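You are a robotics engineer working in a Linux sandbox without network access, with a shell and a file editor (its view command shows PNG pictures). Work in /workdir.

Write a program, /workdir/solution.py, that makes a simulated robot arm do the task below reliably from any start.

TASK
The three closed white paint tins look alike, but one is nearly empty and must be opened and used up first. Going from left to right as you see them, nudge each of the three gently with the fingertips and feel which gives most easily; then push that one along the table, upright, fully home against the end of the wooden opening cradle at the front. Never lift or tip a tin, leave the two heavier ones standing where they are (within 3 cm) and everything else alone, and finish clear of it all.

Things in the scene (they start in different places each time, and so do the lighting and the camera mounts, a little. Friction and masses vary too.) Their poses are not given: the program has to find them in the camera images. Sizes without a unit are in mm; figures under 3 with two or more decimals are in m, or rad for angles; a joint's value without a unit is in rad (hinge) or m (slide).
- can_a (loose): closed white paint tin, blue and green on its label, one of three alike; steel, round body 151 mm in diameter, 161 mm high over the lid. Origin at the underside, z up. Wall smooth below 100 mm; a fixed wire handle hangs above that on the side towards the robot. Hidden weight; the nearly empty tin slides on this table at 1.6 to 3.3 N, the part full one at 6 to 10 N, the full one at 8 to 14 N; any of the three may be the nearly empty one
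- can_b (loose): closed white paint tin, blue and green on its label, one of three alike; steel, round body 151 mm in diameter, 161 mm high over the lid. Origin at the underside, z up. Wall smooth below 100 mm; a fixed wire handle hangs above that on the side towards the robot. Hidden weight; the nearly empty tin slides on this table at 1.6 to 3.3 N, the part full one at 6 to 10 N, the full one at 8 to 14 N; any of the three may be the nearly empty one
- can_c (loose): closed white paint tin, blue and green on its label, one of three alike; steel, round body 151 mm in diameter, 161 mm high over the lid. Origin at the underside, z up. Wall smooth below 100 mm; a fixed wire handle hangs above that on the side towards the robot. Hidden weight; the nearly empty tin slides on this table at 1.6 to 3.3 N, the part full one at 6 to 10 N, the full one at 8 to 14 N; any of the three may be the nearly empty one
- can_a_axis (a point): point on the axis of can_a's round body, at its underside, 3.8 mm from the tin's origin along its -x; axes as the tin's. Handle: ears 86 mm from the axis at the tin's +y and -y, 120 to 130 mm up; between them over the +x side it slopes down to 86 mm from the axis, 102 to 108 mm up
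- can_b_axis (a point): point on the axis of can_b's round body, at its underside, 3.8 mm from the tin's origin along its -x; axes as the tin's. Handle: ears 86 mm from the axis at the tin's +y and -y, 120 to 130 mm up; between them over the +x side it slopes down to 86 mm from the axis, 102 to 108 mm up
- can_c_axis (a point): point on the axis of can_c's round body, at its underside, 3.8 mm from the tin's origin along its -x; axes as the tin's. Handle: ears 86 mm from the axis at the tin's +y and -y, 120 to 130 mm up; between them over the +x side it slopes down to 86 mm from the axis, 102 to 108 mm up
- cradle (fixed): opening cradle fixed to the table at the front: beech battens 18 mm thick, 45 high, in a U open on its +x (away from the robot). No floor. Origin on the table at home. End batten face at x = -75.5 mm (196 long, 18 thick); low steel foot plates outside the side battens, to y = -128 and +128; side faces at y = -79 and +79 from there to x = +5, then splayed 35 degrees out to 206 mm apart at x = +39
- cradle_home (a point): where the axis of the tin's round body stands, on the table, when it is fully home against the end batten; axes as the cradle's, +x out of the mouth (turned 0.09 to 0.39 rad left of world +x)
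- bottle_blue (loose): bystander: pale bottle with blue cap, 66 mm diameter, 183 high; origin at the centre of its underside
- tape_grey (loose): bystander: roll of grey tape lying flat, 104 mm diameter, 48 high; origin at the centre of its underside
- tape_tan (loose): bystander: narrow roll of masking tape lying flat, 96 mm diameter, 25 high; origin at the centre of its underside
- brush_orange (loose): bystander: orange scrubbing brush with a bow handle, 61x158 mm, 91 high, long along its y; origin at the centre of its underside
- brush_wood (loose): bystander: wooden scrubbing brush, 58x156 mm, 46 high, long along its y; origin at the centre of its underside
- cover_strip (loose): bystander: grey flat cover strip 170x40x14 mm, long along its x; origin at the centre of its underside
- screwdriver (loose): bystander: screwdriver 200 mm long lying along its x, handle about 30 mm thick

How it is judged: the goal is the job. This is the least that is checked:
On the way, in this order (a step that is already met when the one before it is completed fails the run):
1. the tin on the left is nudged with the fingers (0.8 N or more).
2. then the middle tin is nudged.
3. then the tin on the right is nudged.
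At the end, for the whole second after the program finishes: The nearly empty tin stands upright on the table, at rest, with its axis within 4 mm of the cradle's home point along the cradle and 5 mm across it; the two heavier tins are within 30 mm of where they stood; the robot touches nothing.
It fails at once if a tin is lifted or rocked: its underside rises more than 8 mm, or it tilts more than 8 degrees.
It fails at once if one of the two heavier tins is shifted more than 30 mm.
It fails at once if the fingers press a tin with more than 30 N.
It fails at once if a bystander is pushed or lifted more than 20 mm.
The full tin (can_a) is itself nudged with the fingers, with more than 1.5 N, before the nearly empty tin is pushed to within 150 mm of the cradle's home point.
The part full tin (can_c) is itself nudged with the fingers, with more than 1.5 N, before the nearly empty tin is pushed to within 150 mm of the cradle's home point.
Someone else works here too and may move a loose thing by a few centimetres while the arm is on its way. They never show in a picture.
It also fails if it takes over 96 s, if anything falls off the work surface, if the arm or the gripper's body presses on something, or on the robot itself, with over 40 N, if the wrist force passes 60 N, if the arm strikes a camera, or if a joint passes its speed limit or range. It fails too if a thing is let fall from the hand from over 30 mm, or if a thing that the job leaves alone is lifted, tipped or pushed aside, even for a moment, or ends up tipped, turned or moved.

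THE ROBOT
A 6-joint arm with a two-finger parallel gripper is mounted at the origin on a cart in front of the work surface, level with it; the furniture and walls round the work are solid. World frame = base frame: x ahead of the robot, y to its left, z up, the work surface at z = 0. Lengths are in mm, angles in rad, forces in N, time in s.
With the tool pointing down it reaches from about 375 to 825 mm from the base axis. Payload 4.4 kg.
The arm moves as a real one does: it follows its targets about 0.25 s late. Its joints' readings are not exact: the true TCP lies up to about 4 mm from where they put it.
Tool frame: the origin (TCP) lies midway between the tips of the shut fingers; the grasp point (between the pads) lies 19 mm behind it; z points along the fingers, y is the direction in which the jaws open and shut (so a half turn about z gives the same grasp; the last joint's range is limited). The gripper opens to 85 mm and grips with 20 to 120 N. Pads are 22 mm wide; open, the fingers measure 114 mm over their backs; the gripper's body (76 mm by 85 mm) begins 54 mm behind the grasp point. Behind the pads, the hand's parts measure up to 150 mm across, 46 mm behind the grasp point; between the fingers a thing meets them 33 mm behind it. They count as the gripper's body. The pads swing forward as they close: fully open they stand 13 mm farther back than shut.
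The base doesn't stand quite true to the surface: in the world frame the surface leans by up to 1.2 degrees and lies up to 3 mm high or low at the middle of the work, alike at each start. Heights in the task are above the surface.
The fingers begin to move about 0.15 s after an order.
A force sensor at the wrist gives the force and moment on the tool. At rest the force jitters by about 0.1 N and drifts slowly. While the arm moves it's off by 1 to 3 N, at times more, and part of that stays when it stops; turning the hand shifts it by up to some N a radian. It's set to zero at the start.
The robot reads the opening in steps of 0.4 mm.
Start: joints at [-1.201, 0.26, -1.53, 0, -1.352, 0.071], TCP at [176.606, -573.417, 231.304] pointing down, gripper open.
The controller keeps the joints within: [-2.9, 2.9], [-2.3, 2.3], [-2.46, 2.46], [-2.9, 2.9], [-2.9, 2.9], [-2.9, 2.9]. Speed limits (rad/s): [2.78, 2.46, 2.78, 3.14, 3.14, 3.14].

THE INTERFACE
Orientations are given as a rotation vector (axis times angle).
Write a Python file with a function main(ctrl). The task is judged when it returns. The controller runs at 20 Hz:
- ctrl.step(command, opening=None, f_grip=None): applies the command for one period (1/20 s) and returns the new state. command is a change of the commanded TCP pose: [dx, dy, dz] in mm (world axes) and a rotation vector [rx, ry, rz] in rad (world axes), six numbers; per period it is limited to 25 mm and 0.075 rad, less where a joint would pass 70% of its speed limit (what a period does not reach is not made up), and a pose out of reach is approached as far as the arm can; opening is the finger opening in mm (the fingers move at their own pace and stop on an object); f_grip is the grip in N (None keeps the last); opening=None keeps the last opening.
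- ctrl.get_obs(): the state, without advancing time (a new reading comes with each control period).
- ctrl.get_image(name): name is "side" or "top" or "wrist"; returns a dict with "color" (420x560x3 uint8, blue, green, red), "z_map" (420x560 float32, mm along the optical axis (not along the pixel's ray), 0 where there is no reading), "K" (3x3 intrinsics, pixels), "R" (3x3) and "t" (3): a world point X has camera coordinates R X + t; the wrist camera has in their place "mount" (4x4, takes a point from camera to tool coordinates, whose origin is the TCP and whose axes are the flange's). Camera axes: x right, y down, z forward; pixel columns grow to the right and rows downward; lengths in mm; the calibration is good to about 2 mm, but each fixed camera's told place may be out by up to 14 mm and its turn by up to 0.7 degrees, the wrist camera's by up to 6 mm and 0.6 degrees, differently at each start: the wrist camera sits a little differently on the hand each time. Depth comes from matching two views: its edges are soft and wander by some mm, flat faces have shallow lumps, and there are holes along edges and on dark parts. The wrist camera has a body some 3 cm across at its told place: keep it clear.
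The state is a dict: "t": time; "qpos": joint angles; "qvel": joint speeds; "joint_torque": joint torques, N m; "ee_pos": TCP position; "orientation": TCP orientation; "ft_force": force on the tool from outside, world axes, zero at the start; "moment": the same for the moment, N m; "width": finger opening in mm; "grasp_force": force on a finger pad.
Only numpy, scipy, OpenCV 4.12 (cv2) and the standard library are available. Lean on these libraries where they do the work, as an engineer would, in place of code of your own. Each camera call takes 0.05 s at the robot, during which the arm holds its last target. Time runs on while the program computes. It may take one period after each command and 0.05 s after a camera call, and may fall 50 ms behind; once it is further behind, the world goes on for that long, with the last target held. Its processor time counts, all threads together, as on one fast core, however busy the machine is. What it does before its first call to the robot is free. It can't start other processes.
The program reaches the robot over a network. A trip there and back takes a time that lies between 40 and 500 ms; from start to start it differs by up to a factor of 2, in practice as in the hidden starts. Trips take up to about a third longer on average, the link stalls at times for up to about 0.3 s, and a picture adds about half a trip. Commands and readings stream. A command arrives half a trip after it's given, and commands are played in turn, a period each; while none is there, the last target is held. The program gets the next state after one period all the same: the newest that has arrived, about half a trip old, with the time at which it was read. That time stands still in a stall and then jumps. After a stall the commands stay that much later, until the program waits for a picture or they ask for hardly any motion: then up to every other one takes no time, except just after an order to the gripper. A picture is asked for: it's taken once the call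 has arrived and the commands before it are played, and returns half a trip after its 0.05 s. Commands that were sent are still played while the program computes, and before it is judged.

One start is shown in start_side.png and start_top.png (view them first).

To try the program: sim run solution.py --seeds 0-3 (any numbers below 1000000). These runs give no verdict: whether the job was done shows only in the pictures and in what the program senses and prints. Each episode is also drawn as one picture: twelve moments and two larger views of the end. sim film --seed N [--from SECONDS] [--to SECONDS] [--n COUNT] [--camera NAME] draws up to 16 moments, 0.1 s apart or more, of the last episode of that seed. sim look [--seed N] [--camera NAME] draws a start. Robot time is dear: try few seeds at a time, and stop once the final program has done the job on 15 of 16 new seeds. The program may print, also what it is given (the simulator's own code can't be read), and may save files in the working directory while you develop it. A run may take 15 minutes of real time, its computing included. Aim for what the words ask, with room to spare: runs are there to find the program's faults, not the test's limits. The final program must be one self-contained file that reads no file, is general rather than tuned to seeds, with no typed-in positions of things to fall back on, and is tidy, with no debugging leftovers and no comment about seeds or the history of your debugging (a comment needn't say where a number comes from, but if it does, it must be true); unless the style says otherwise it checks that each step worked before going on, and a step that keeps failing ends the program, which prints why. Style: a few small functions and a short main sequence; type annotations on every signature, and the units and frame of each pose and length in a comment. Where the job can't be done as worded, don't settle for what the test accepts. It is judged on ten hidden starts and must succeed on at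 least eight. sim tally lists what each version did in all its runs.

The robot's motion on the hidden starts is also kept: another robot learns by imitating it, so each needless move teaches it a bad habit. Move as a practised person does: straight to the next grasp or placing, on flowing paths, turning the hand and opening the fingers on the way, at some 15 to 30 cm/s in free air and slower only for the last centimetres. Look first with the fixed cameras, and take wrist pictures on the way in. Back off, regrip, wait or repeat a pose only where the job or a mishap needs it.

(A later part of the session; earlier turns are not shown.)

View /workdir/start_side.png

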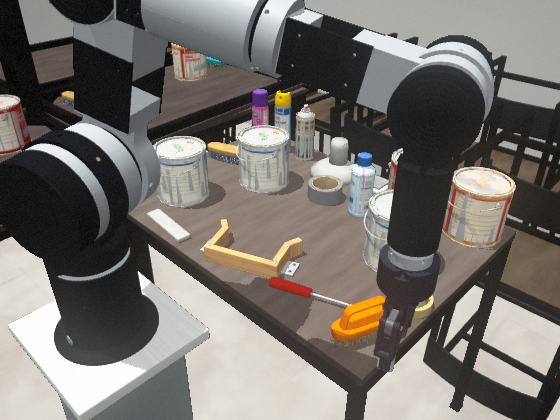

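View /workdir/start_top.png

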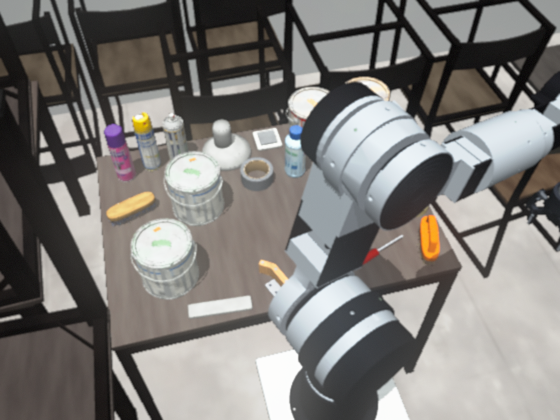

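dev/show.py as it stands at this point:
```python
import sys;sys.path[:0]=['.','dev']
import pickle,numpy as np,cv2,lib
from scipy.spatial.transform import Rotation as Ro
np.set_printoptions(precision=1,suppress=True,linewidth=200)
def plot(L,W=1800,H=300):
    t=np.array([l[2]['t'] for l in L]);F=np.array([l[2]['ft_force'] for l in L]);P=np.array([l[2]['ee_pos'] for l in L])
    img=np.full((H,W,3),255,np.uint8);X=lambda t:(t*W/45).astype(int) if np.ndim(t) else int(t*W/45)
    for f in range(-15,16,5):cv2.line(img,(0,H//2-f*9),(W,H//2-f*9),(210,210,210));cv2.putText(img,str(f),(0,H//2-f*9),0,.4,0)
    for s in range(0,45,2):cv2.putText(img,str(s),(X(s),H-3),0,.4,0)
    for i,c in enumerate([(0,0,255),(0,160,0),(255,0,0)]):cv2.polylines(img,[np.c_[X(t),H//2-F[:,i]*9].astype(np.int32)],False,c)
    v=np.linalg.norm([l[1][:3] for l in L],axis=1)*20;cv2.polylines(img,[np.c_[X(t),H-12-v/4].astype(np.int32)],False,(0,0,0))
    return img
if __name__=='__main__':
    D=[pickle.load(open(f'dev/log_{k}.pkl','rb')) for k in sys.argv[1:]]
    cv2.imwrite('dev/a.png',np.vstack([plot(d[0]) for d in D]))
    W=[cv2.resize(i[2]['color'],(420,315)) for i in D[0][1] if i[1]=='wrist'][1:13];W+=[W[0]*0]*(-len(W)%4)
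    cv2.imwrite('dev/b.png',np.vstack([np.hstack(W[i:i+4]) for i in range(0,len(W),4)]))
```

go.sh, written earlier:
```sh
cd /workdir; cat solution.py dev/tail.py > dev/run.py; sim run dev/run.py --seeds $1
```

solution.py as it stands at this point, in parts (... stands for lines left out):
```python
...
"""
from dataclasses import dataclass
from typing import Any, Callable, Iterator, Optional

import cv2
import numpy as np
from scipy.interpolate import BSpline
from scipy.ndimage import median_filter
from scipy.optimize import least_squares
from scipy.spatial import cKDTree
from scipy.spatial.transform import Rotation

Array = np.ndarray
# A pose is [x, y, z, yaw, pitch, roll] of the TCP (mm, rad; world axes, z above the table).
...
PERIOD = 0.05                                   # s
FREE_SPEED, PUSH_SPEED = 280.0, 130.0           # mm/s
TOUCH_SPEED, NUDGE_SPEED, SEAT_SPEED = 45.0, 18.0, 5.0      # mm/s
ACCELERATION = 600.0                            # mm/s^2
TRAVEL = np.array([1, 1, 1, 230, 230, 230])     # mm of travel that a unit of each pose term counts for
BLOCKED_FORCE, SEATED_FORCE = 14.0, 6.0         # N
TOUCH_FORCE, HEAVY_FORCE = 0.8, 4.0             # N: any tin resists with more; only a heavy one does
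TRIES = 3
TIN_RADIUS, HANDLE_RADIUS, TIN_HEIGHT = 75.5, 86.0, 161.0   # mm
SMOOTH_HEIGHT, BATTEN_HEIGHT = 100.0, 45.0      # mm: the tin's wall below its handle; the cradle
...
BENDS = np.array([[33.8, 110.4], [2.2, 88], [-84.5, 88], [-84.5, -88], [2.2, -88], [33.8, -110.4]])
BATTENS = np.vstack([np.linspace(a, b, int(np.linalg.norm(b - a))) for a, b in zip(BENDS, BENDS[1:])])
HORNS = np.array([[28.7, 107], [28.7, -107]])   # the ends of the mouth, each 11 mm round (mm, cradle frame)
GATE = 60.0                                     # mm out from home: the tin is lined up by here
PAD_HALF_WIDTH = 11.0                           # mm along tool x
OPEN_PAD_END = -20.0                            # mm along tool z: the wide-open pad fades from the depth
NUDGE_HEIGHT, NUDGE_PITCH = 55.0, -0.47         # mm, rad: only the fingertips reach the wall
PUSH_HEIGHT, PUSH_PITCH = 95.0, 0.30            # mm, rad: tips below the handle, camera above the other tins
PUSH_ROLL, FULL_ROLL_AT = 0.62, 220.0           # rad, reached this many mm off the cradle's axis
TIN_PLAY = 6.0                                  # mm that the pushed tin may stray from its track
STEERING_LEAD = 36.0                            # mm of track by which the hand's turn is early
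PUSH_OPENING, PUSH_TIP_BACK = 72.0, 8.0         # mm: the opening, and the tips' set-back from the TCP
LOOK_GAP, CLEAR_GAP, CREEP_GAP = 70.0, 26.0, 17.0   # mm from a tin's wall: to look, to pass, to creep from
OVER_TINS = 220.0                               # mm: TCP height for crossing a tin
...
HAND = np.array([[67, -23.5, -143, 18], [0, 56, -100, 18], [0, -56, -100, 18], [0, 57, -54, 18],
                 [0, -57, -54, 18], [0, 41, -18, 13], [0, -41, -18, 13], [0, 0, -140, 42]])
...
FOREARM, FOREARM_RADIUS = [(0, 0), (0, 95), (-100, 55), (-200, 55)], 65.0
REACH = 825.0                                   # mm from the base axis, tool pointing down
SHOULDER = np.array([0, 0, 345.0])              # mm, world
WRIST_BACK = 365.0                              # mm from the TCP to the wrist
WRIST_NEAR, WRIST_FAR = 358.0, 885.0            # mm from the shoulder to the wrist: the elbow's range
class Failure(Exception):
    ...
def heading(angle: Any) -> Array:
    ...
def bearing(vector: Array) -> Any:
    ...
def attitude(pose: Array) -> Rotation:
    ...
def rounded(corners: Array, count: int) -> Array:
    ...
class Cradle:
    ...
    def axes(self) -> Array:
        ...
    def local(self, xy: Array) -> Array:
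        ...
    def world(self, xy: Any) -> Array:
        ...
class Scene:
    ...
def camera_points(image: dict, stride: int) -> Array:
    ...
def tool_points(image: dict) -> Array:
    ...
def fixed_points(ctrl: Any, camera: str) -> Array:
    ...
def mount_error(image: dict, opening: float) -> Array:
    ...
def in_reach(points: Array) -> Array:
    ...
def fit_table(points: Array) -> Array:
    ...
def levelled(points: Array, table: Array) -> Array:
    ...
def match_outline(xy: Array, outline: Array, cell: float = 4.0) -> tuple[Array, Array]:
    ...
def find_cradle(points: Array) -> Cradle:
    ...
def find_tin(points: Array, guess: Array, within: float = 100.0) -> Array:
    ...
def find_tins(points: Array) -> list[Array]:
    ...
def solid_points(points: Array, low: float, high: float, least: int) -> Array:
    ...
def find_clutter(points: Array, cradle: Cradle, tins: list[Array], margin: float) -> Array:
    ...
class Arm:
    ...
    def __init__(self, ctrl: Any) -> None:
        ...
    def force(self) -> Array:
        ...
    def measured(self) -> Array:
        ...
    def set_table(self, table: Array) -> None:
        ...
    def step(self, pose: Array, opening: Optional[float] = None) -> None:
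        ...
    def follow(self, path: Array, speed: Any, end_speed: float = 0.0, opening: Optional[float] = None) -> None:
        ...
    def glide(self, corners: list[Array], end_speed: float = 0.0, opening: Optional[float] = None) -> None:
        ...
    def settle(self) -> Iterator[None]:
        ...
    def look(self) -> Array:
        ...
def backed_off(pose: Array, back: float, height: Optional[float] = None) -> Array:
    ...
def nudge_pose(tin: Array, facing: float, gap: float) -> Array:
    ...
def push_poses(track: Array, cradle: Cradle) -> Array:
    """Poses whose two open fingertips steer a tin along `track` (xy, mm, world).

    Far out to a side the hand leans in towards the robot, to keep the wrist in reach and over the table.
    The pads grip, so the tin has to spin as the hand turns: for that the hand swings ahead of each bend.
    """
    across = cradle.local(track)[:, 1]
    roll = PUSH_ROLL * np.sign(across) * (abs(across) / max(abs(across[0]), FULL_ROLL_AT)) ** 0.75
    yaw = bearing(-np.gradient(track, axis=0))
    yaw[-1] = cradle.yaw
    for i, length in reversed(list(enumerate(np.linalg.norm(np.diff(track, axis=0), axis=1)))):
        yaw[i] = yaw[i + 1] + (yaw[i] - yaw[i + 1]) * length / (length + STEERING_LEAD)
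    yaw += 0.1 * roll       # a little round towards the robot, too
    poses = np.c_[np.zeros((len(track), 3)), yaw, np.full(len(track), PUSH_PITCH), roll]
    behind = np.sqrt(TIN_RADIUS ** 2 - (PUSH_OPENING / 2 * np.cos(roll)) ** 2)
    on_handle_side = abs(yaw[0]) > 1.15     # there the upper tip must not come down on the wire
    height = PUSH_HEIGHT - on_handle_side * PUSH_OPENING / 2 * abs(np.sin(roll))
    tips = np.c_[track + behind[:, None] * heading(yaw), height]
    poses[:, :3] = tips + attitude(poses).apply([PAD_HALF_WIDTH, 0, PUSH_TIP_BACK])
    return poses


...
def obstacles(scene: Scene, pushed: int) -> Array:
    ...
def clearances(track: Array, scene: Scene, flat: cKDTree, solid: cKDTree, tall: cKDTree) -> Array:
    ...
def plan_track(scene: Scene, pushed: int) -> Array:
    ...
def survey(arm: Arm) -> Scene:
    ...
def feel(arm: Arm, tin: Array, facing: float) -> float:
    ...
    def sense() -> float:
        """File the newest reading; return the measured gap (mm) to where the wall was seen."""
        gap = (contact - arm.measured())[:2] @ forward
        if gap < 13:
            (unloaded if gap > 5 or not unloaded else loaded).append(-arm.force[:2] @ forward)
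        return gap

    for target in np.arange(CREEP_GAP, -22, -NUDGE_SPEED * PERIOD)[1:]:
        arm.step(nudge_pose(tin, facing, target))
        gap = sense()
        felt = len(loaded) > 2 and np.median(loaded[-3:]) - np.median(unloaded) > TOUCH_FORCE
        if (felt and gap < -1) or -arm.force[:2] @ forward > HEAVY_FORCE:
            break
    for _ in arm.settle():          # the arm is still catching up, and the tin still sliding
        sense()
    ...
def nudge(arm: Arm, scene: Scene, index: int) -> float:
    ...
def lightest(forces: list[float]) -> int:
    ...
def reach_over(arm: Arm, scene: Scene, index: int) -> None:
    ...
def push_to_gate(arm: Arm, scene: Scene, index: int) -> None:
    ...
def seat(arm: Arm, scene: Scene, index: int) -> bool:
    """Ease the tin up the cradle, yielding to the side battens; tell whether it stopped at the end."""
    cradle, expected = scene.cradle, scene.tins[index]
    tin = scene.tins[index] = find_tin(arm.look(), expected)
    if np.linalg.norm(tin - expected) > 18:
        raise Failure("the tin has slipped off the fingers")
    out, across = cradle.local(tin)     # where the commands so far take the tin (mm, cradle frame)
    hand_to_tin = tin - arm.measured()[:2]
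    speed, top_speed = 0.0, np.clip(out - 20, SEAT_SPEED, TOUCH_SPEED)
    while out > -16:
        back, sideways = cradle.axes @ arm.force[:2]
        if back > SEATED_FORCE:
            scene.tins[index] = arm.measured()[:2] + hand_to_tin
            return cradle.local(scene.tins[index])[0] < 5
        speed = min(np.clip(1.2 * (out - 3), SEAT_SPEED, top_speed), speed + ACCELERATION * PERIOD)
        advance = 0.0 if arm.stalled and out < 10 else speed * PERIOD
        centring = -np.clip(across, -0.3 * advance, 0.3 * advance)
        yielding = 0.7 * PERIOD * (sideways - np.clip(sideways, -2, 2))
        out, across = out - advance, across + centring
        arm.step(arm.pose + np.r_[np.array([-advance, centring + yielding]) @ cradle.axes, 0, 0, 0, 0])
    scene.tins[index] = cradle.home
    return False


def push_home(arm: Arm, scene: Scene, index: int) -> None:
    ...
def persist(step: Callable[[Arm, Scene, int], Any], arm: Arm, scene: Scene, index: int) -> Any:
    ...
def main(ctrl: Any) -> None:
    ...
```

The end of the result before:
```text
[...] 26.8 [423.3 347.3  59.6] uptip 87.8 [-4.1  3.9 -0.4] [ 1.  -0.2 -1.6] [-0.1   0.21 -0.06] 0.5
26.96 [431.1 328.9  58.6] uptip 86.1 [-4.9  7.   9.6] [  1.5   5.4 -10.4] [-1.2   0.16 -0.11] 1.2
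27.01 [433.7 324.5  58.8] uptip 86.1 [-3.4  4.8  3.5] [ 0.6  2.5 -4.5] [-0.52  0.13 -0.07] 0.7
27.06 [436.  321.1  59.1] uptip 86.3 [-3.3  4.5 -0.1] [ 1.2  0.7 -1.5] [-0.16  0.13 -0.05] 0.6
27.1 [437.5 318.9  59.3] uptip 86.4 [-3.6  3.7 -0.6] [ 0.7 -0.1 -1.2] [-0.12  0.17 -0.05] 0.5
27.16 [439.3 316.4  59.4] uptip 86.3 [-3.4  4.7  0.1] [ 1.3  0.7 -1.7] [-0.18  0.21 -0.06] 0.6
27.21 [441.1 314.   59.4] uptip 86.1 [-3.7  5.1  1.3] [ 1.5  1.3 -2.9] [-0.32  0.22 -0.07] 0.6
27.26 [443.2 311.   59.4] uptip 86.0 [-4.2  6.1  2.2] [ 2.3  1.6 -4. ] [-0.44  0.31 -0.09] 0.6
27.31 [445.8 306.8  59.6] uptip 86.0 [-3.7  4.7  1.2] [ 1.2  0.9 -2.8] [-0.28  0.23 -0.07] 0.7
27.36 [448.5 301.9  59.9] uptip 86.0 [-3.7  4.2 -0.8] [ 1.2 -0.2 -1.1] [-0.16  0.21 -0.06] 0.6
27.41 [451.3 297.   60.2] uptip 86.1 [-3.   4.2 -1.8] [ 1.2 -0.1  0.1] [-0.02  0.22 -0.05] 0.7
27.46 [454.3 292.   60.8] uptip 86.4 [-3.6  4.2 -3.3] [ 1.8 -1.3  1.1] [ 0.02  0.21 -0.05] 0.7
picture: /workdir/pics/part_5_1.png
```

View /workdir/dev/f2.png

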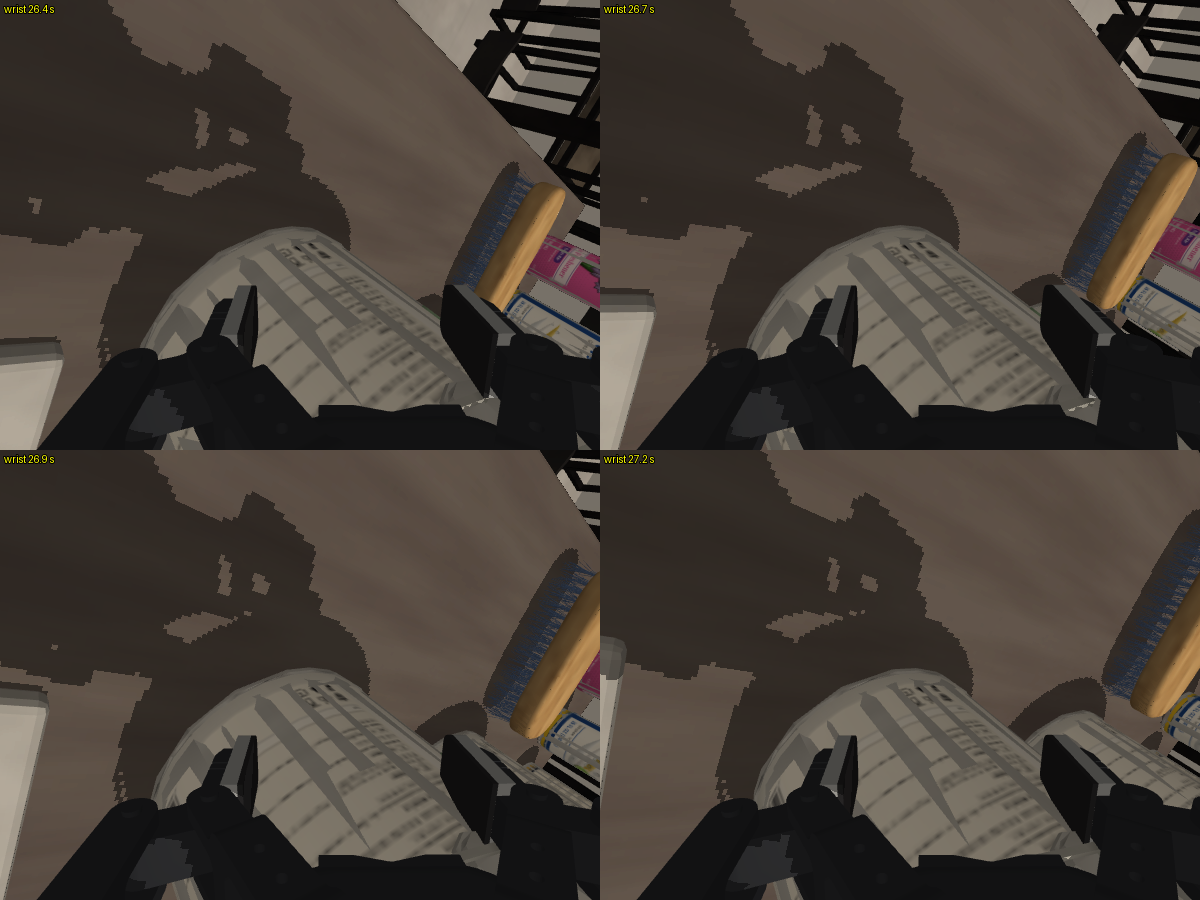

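```bash
cd /workdir; python3 - <<'E'
s=open('solution.py').read()
def rep(a,b):
    global s
    assert a in s,a
    s=s.replace(a,b)
rep("""    on_handle_side = abs(yaw[0]) > 1.15     # there the upper tip must not come down on the wire
    height = PUSH_HEIGHT - on_handle_side * PUSH_OPENING / 2 * abs(np.sin(roll))
""","""    # Beside the handle's ear the rolled hand goes lower: upper tip below the wire, its knuckle above the ear.
    beside_ear = abs(yaw[0]) > 1.15
    height = PUSH_HEIGHT - beside_ear * PUSH_OPENING / 4 * abs(np.sin(roll))
""")
rep("tin - expected) > 18","tin - expected) > 22")
open('solution.py','w').write(s)
E
sh dev/go.sh 1,6,11 | grep -v 'feel\|survey'; python3 dev/show.py 81573 65715 65482
```

View /workdir/dev/a.png

```text
seed 1: ran (38.98 s, 0.25 s of it while the program computed)
  peaks (forces smoothed over 0.04 s; joint_speed as a share of its limit): {'wrist_N': 10.59, 'joint_speed': 0.49}
  printed:
      [6.9] find_tin [443.3 310.5] moved [ 0.1 -5.7]
    tin 1 from the left gives at 1.9 N
      [11.3] find_tin [673.5 230.9] moved [ 1.6 -5. ]
    tin 2 from the left gives at 9.2 N
      [17.1] find_tin [ 631.5 -291.1] moved [-0.7 -1.5]
    tin 3 from the left gives at 5.3 N
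      [24.5] find_tin [435.6 318.8] moved [-4.4 -0.5]
      [24.5] plan_track room [ 15.7  17.8  20.2  89.6 190.9  56.4]
      [32.1] find_tin [480.  -17.4] moved [ 2.8 -8.6]
      [36.1] seat True [-1.5  0.3]
      [37.6] find_tin [418.8 -20.6] moved [1.2 3.1]
    the tin is home (seen 0.5 mm out and 2.9 mm across)
    log 81573
seed 6: ran (40.91 s, 0.23 s of it while the program computed)
  peaks (forces smoothed over 0.04 s; joint_speed as a share of its limit): {'wrist_N': 10.09, 'joint_speed': 0.48}
  printed:
      [7.1] find_tin [445.4 314.5] moved [-3.1 -5.8]
    tin 1 from the left gives at 1.8 N
      [11.8] find_tin [690.9 227.3] moved [-6.3 -3.4]
    tin 2 from the left gives at 6.8 N
      [17.8] find_tin [ 629.7 -306.9] moved [-1.6 -2.6]
    tin 3 from the left gives at 7.9 N
      [25.4] find_tin [437.  323.2] moved [-5. -1.]
      [25.4] plan_track room [ 15.8  15.3  17.4  78.3 173.   48.5]
      [33.4] find_tin [472.2  -3.6] moved [-4.6 -6.5]
      [37.9] seat True [-2.3  0.1]
      [39.6] find_tin [416.9  -4.7] moved [1.8 1.8]
    the tin is home (seen -0.3 mm out and 1.6 mm across)
    log 65715
seed 11: ran (40.74 s, 0.21 s of it while the program computed)
  peaks (forces smoothed over 0.04 s; joint_speed as a share of its limit): {'wrist_N': 11.48, 'joint_speed': 0.46}
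  printed:
      [7.4] find_tin [430.6 309.8] moved [ 1.7 -1.5]
    tin 1 from the left gives at 2.2 N
      [12.2] find_tin [690.1 216.3] moved [-2.6 -5.8]
    tin 2 from the left gives at 8.9 N
      [18.1] find_tin [ 617.  -287.7] moved [-7.5 -3.5]
    tin 3 from the left gives at 10.5 N
      [25.6] find_tin [425.  319.4] moved [-2.2  0.9]
      [25.6] plan_track room [ 19.   20.3  34.6  62.7 217.2  62. ]
      [32.9] find_tin [461.6  -2.7] moved [ 2.1 -6.9]
      [37.6] seat True [-4.1  0.3]
      [39.4] find_tin [402.6 -17.1] moved [3.2 1.1]
    the tin is home (seen -0.7 mm out and 0.2 mm across)
    log 65482
seed 1 drawn, picture: /workdir/pics/film_30_1.png
seed 6 drawn, picture: /workdir/pics/film_30_6.png
seed 11 drawn, picture: /workdir/pics/film_30_11.png
3 run
```

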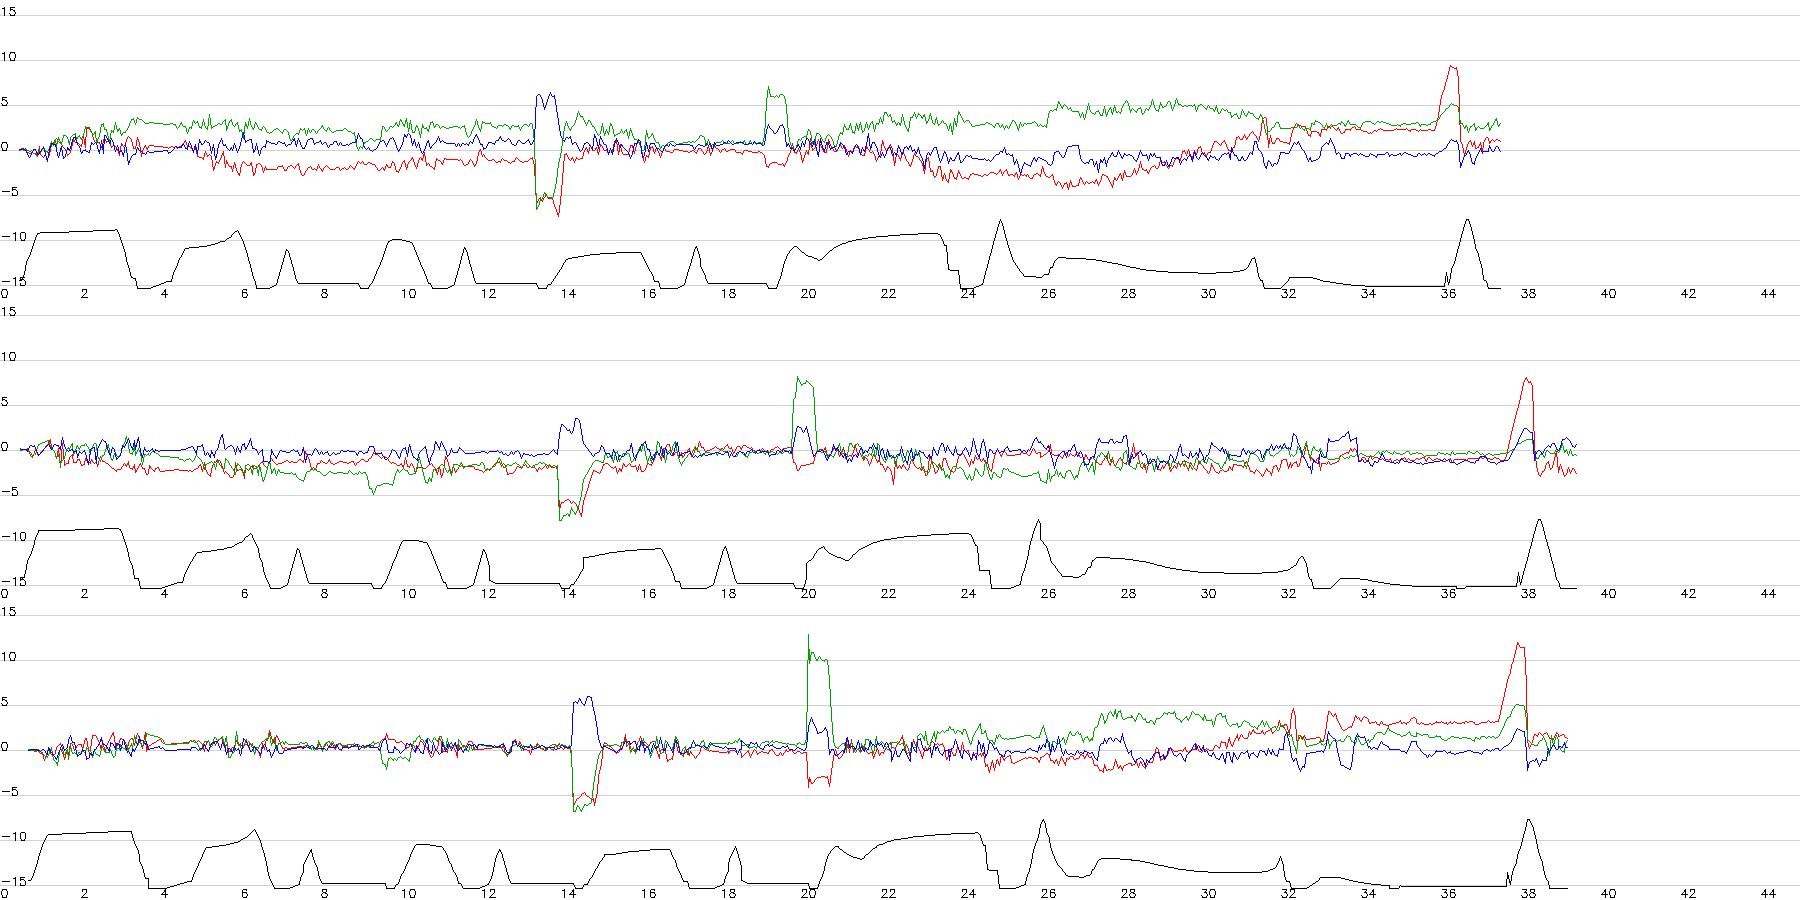

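```bash
cd /workdir; sim run solution.py --seeds 100-107 | grep -v drawn
```

```text
seed 100: ran (39.68 s, 0.06 s of it while the program computed)
  peaks (forces smoothed over 0.04 s; joint_speed as a share of its limit): {'wrist_N': 10.32, 'joint_speed': 0.5}
  printed:
    tin 1 from the left gives at 1.8 N
    tin 2 from the left gives at 7.5 N
    tin 3 from the left gives at 9.0 N
    the tin is home (seen 0.4 mm out and 0.4 mm across)
seed 101: ran (36.93 s, 0.06 s of it while the program computed)
  peaks (forces smoothed over 0.04 s; joint_speed as a share of its limit): {'wrist_N': 12.59, 'joint_speed': 0.5}
  printed:
    tin 1 from the left gives at 5.7 N
    tin 2 from the left gives at 1.7 N
    tin 3 from the left gives at 7.4 N
    the tin is home (seen 1.1 mm out and 1.2 mm across)
seed 102: ran (39.03 s, 0.09 s of it while the program computed)
  peaks (forces smoothed over 0.04 s; joint_speed as a share of its limit): {'wrist_N': 12.55, 'joint_speed': 0.48}; upsets: ['can_b was moved 26 mm at 6.5 s']
  printed:
    tin 1 from the left gives at 6.0 N
    tin 2 from the left gives at 1.8 N
    tin 3 from the left gives at 8.3 N
    the tin is home (seen 0.3 mm out and 1.1 mm across)
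seed 103: ran (37.28 s)
  peaks (forces smoothed over 0.04 s; joint_speed as a share of its limit): {'wrist_N': 9.4, 'joint_speed': 0.5}; upsets: ['can_b was moved 18 mm at 6.4 s']
  printed:
    tin 1 from the left gives at 6.6 N
    tin 2 from the left gives at 2.5 N
    tin 3 from the left gives at 8.6 N
    the tin is home (seen -0.1 mm out and 1.1 mm across)
seed 104: ran (36.43 s, 0.07 s of it while the program computed)
  peaks (forces smoothed over 0.04 s; joint_speed as a share of its limit): {'wrist_N': 9.9, 'joint_speed': 0.5}
  printed:
    tin 1 from the left gives at 6.4 N
    tin 2 from the left gives at 8.2 N
    tin 3 from the left gives at 2.2 N
    the tin is home (seen 1.0 mm out and -0.5 mm across)
seed 105: ran (40.55 s)
  peaks (forces smoothed over 0.04 s; joint_speed as a share of its limit): {'wrist_N': 13.9, 'joint_speed': 0.49}; upsets: ['can_b was moved 29 mm at 6.4 s']
  printed:
    tin 1 from the left gives at 2.6 N
    tin 2 from the left gives at 12.0 N
    tin 3 from the left gives at 7.3 N
    the tin is home (seen 1.3 mm out and 2.5 mm across)
seed 106: ran (38.41 s, 0.09 s of it while the program computed)
  peaks (forces smoothed over 0.04 s; joint_speed as a share of its limit): {'wrist_N': 12.3, 'joint_speed': 0.5}
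  printed:
    tin 1 from the left gives at 7.4 N
    tin 2 from the left gives at 2.2 N
    tin 3 from the left gives at 5.4 N
    the tin is home (seen 0.7 mm out and 1.4 mm across)
seed 107: ran (37.77 s, 0.11 s of it while the program computed)
  peaks (forces smoothed over 0.04 s; joint_speed as a share of its limit): {'wrist_N': 10.48, 'joint_speed': 0.5}
  printed:
    tin 1 from the left gives at 6.6 N
    tin 2 from the left gives at 1.9 N
    tin 3 from the left gives at 8.3 N
    the tin is home (seen -0.2 mm out and 2.6 mm across)
8 run
```

```bash
cd /workdir; sim run solution.py --seeds 108-115; python3 - <<'E'
import cv2,glob,numpy as np
o=[]
for s in range(100,116):
    im=cv2.imread(glob.glob(f'pics/film_*_{s}.png')[0]);a=np.hstack([im[:225,:300][50:210,60:300],im[450:675,900:][50:210,60:300]]);a=cv2.resize(a,None,fx=1.1,fy=1.1);cv2.putText(a,str(s),(3,170),0,.5,(0,255,255));o.append(a)
cv2.imwrite('dev/c.png',np.vstack([np.hstack(o[i:i+4]) for i in range(0,16,4)]))
o=[cv2.resize(cv2.imread(glob.glob(f'pics/film_*_{s}.png')[0])[675:,:600],(420,315)) for s in range(100,116)]
cv2.imwrite('dev/b.png',np.vstack([np.hstack(o[i:i+4]) for i in range(0,16,4)]))
E
```

View /workdir/dev/c.png

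View /workdir/dev/b.png

```text
seed 108: ran (37.58 s, 0.07 s of it while the program computed)
  peaks (forces smoothed over 0.04 s; joint_speed as a share of its limit): {'wrist_N': 12.15, 'joint_speed': 0.53}; upsets: ['can_b was moved 27 mm at 6.4 s']
  printed:
    tin 1 from the left gives at 6.0 N
    tin 2 from the left gives at 2.0 N
    tin 3 from the left gives at 9.8 N
    the tin is home (seen -0.3 mm out and 1.5 mm across)
seed 109: ran (41.73 s, 0.07 s of it while the program computed)
  peaks (forces smoothed over 0.04 s; joint_speed as a share of its limit): {'wrist_N': 10.49, 'joint_speed': 0.49}
  printed:
    tin 1 from the left gives at 1.7 N
    tin 2 from the left gives at 6.2 N
    tin 3 from the left gives at 8.2 N
    the tin is home (seen -1.0 mm out and 0.5 mm across)
seed 110: ran (38.24 s, 0.1 s of it while the program computed)
  peaks (forces smoothed over 0.04 s; joint_speed as a share of its limit): {'wrist_N': 13.03, 'joint_speed': 0.51}
  printed:
    tin 1 from the left gives at 7.1 N
    tin 2 from the left gives at 2.3 N
    tin 3 from the left gives at 9.2 N
    the tin is home (seen 0.6 mm out and 1.2 mm across)
seed 111: ran (39.75 s, 0.11 s of it while the program computed)
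  peaks (forces smoothed over 0.04 s; joint_speed as a share of its limit): {'wrist_N': 10.82, 'joint_speed': 0.51}
  printed:
    tin 1 from the left gives at 2.2 N
    tin 2 from the left gives at 6.8 N
    tin 3 from the left gives at 10.0 N
    the tin is home (seen 0.6 mm out and 2.2 mm across)
seed 112: ran (36.91 s, 0.08 s of it while the program computed)
  peaks (forces smoothed over 0.04 s; joint_speed as a share of its limit): {'wrist_N': 11.41, 'joint_speed': 0.51}
  printed:
    tin 1 from the left gives at 8.9 N
    tin 2 from the left gives at 7.0 N
    tin 3 from the left gives at 1.7 N
    the tin is home (seen 1.2 mm out and 0.2 mm across)
seed 113: ran (38.12 s, 0.07 s of it while the program computed)
  peaks (forces smoothed over 0.04 s; joint_speed as a share of its limit): {'wrist_N': 11.92, 'joint_speed': 0.5}
  printed:
    tin 1 from the left gives at 7.8 N
    tin 2 from the left gives at 2.0 N
    tin 3 from the left gives at 8.1 N
    the tin is home (seen -0.2 mm out and -0.2 mm across)
seed 114: ran (41.38 s, 0.07 s of it while the program computed)
  peaks (forces smoothed over 0.04 s; joint_speed as a share of its limit): {'wrist_N': 12.68, 'joint_speed': 0.49}
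  printed:
    tin 1 from the left gives at 1.5 N
    tin 2 from the left gives at 10.4 N
    tin 3 from the left gives at 6.5 N
    the tin is home (seen 0.7 mm out and 1.1 mm across)
seed 115: ran (38.63 s, 0.05 s of it while the program computed)
  peaks (forces smoothed over 0.04 s; joint_speed as a share of its limit): {'wrist_N': 12.8, 'joint_speed': 0.49}
  printed:
    tin 1 from the left gives at 5.3 N
    tin 2 from the left gives at 11.6 N
    tin 3 from the left gives at 2.1 N
    the tin is home (seen -1.1 mm out and -0.4 mm across)
seed 108 drawn, picture: /workdir/pics/film_46_108.png
seed 109 drawn, picture: /workdir/pics/film_46_109.png
seed 110 drawn, picture: /workdir/pics/film_46_110.png
seed 111 drawn, picture: /workdir/pics/film_46_111.png
seed 112 drawn, picture: /workdir/pics/film_46_112.png
seed 113 drawn, picture: /workdir/pics/film_46_113.png
seed 114 drawn, picture: /workdir/pics/film_46_114.png
seed 115 drawn, picture: /workdir/pics/film_46_115.png
8 run
```

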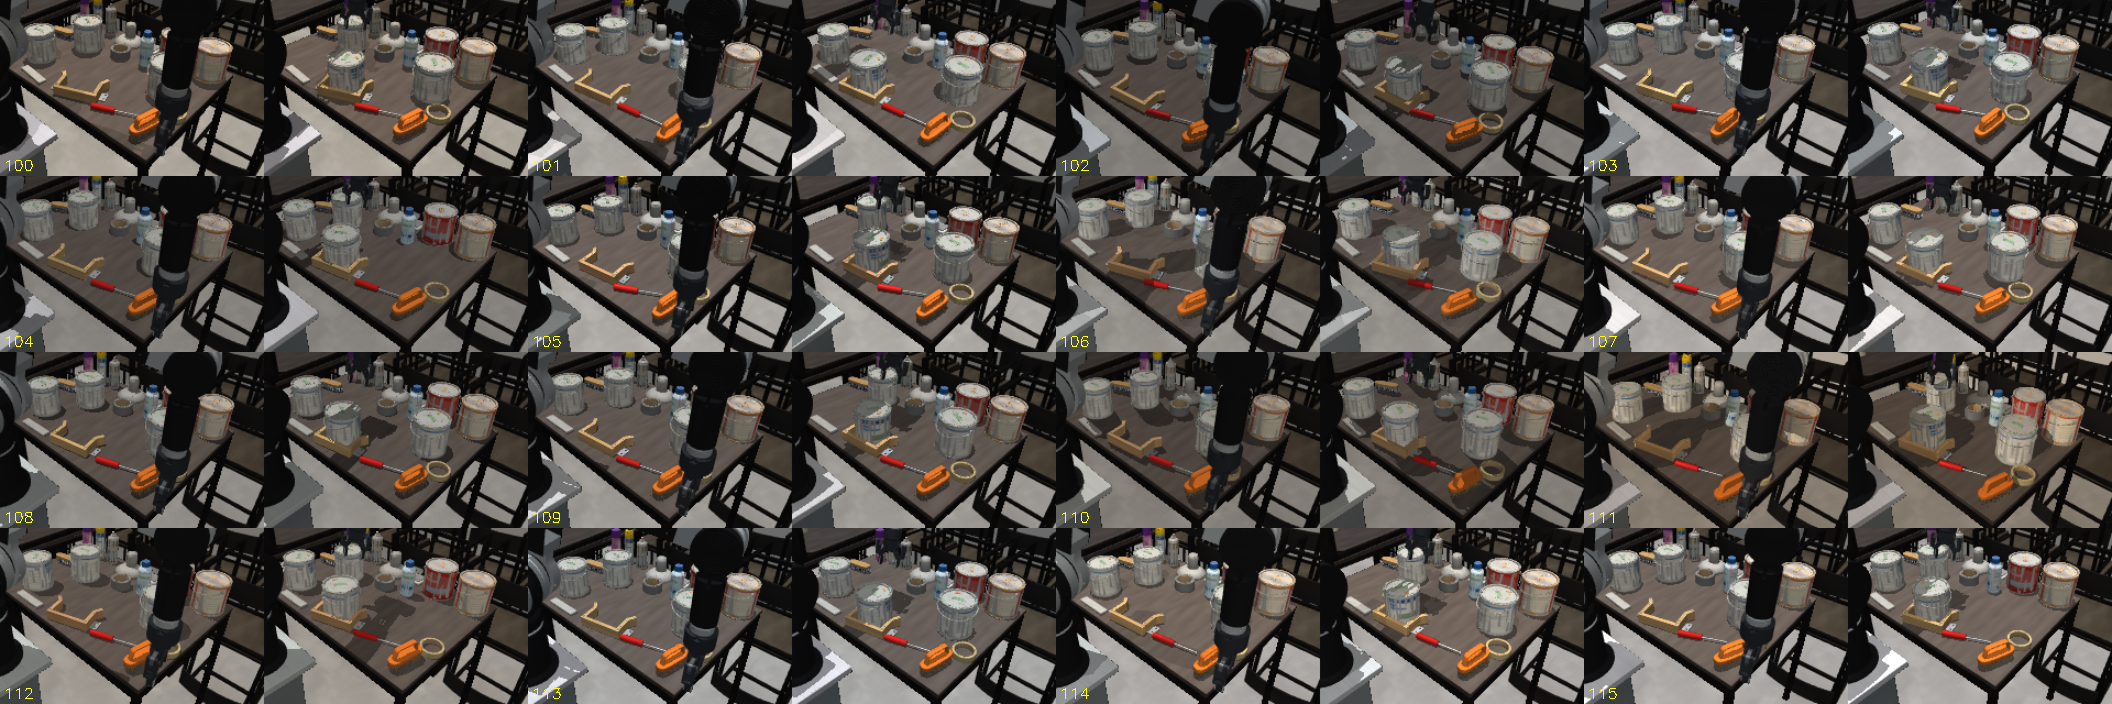

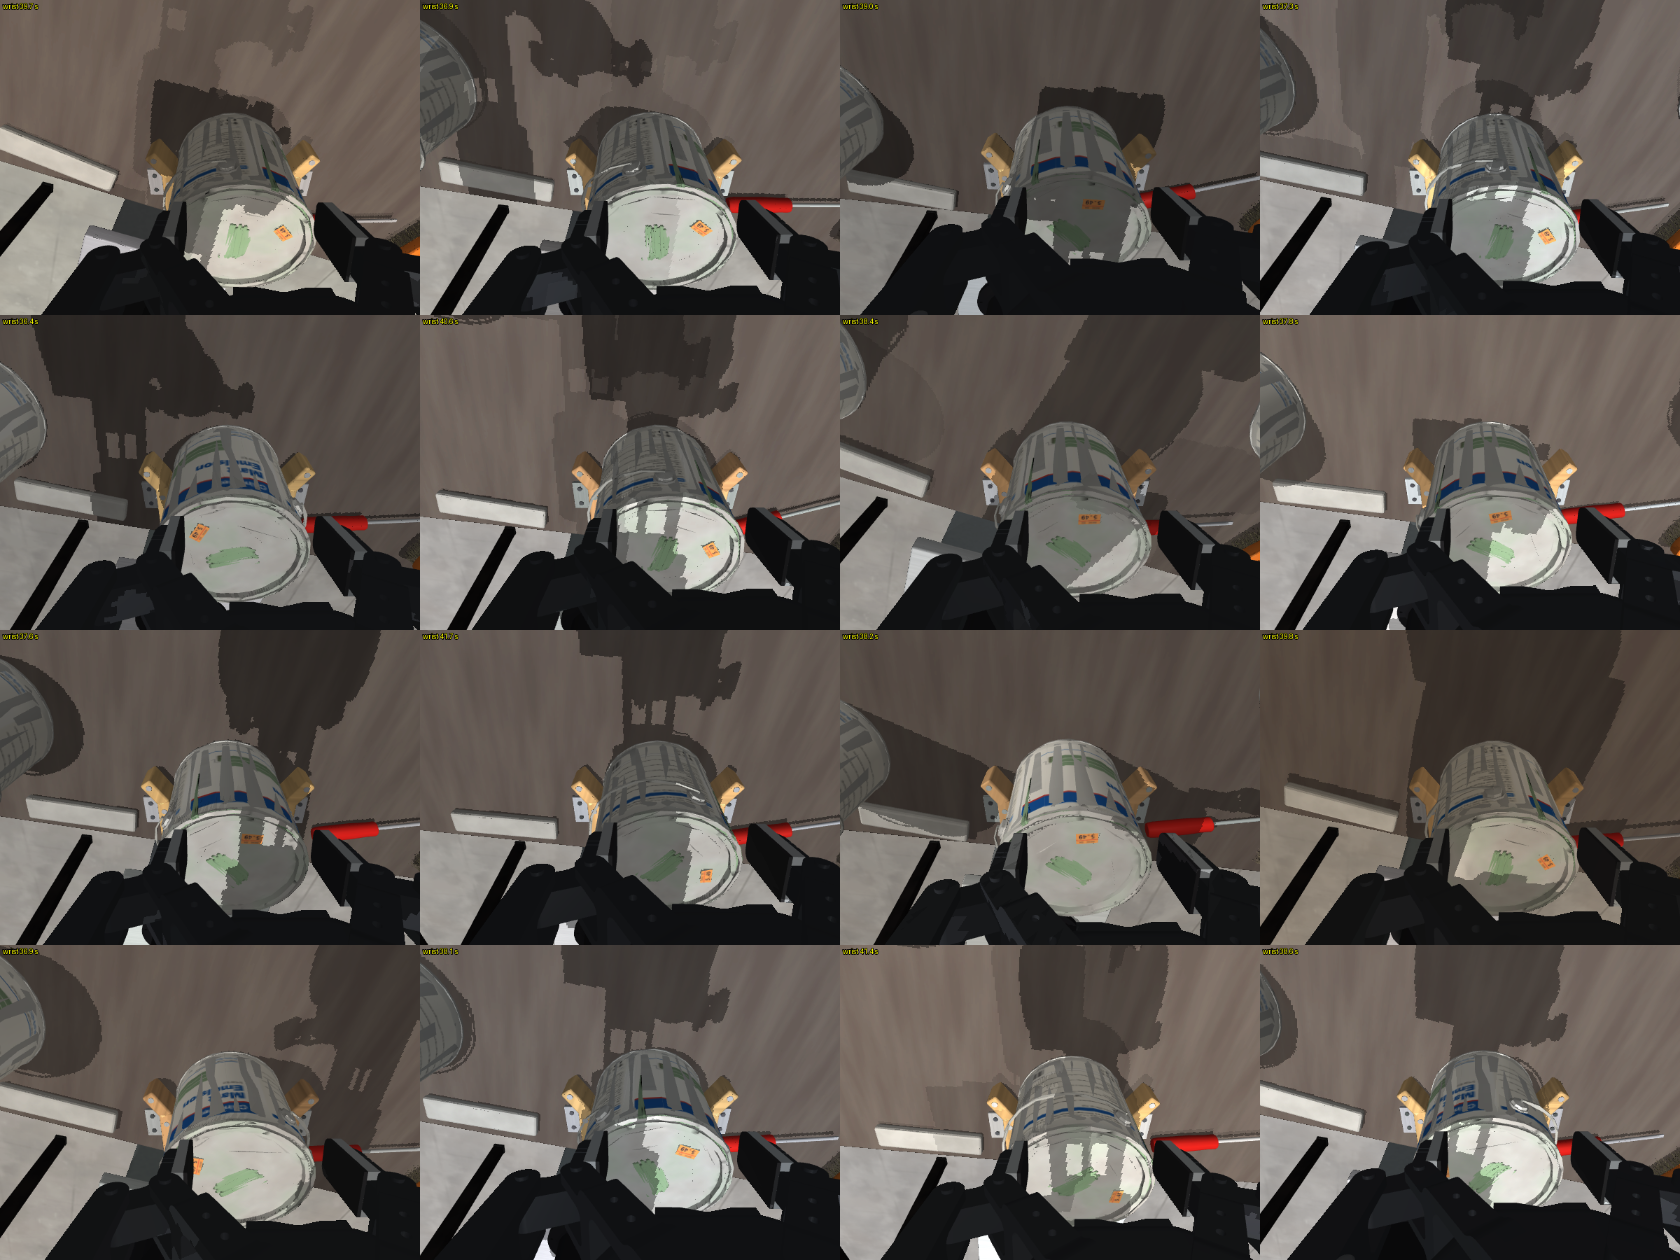

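```bash
cd /workdir; sim tally | tail -25; python3 - <<'E'
import ast,re
s=open('solution.py').read();t=ast.parse(s)
print('unannotated',[f.name for f in ast.walk(t) if isinstance(f,ast.FunctionDef) and (f.returns is None or any(a.annotation is None and a.arg!='self' for a in f.args.args))])
print('unused',[n for n in set(re.findall(r'\b[A-Z][A-Z_]{3,}\b',s))|{'median_filter','Optional','Iterator','Callable'} if len(re.findall(r'\b'+n+r'\b',s))<2], 'seed' in s, 'open(' in s, s.count('\n'))
E
```

```text
version 1, dev/cap.py: 6 runs, on seeds 0-5; peak wrist force 0 N, highest fall 0 mm, largest shift of a thing to be left alone 0 mm
version 2, dev/ex1.py: 1 runs, on seeds 0; peak wrist force 1 N, highest fall 0 mm, largest shift of a thing to be left alone 0 mm
version 3, dev/ex2.py: 1 runs, on seeds 1; peak wrist force 28 N, highest fall 0 mm, largest shift of a thing to be left alone 0 mm
version 4, dev/run.py: 3 runs, on seeds 0-2; peak wrist force 14 N, highest fall 0 mm, largest shift of a thing to be left alone 9 mm
version 5, dev/run.py: 4 runs, on seeds 1,3-5; peak wrist force 16 N, highest fall 0 mm, largest shift of a thing to be left alone 8 mm
version 6, dev/inj.py: 1 runs, on seeds 6; peak wrist force 20 N, highest fall 0 mm, largest shift of a thing to be left alone 360 mm
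version 7, dev/run.py: 4 runs, on seeds 7-10; peak wrist force 13 N, highest fall 0 mm, largest shift of a thing to be left alone 8 mm
version 8, dev/run.py: 4 runs, on seeds 6,9,11-12; peak wrist force 46 N, highest fall 0 mm, largest shift of a thing to be left alone 8 mm
version 9, dev/run.py: 3 runs, on seeds 1,3,6; peak wrist force 13 N, highest fall 0 mm, largest shift of a thing to be left alone 7 mm
version 10, dev/run.py: 3 runs, on seeds 1,6,11; peak wrist force 12 N, highest fall 0 mm, largest shift of a thing to be left alone 8 mm
version 11, solution.py as it stands: 16 runs, on seeds 100-115; peak wrist force 14 N, highest fall 0 mm, largest shift of a thing to be left alone 10 mm
unannotated []
unused ['MORPH_GRADIENT', 'BORDER_CONSTANT'] False False 575
```

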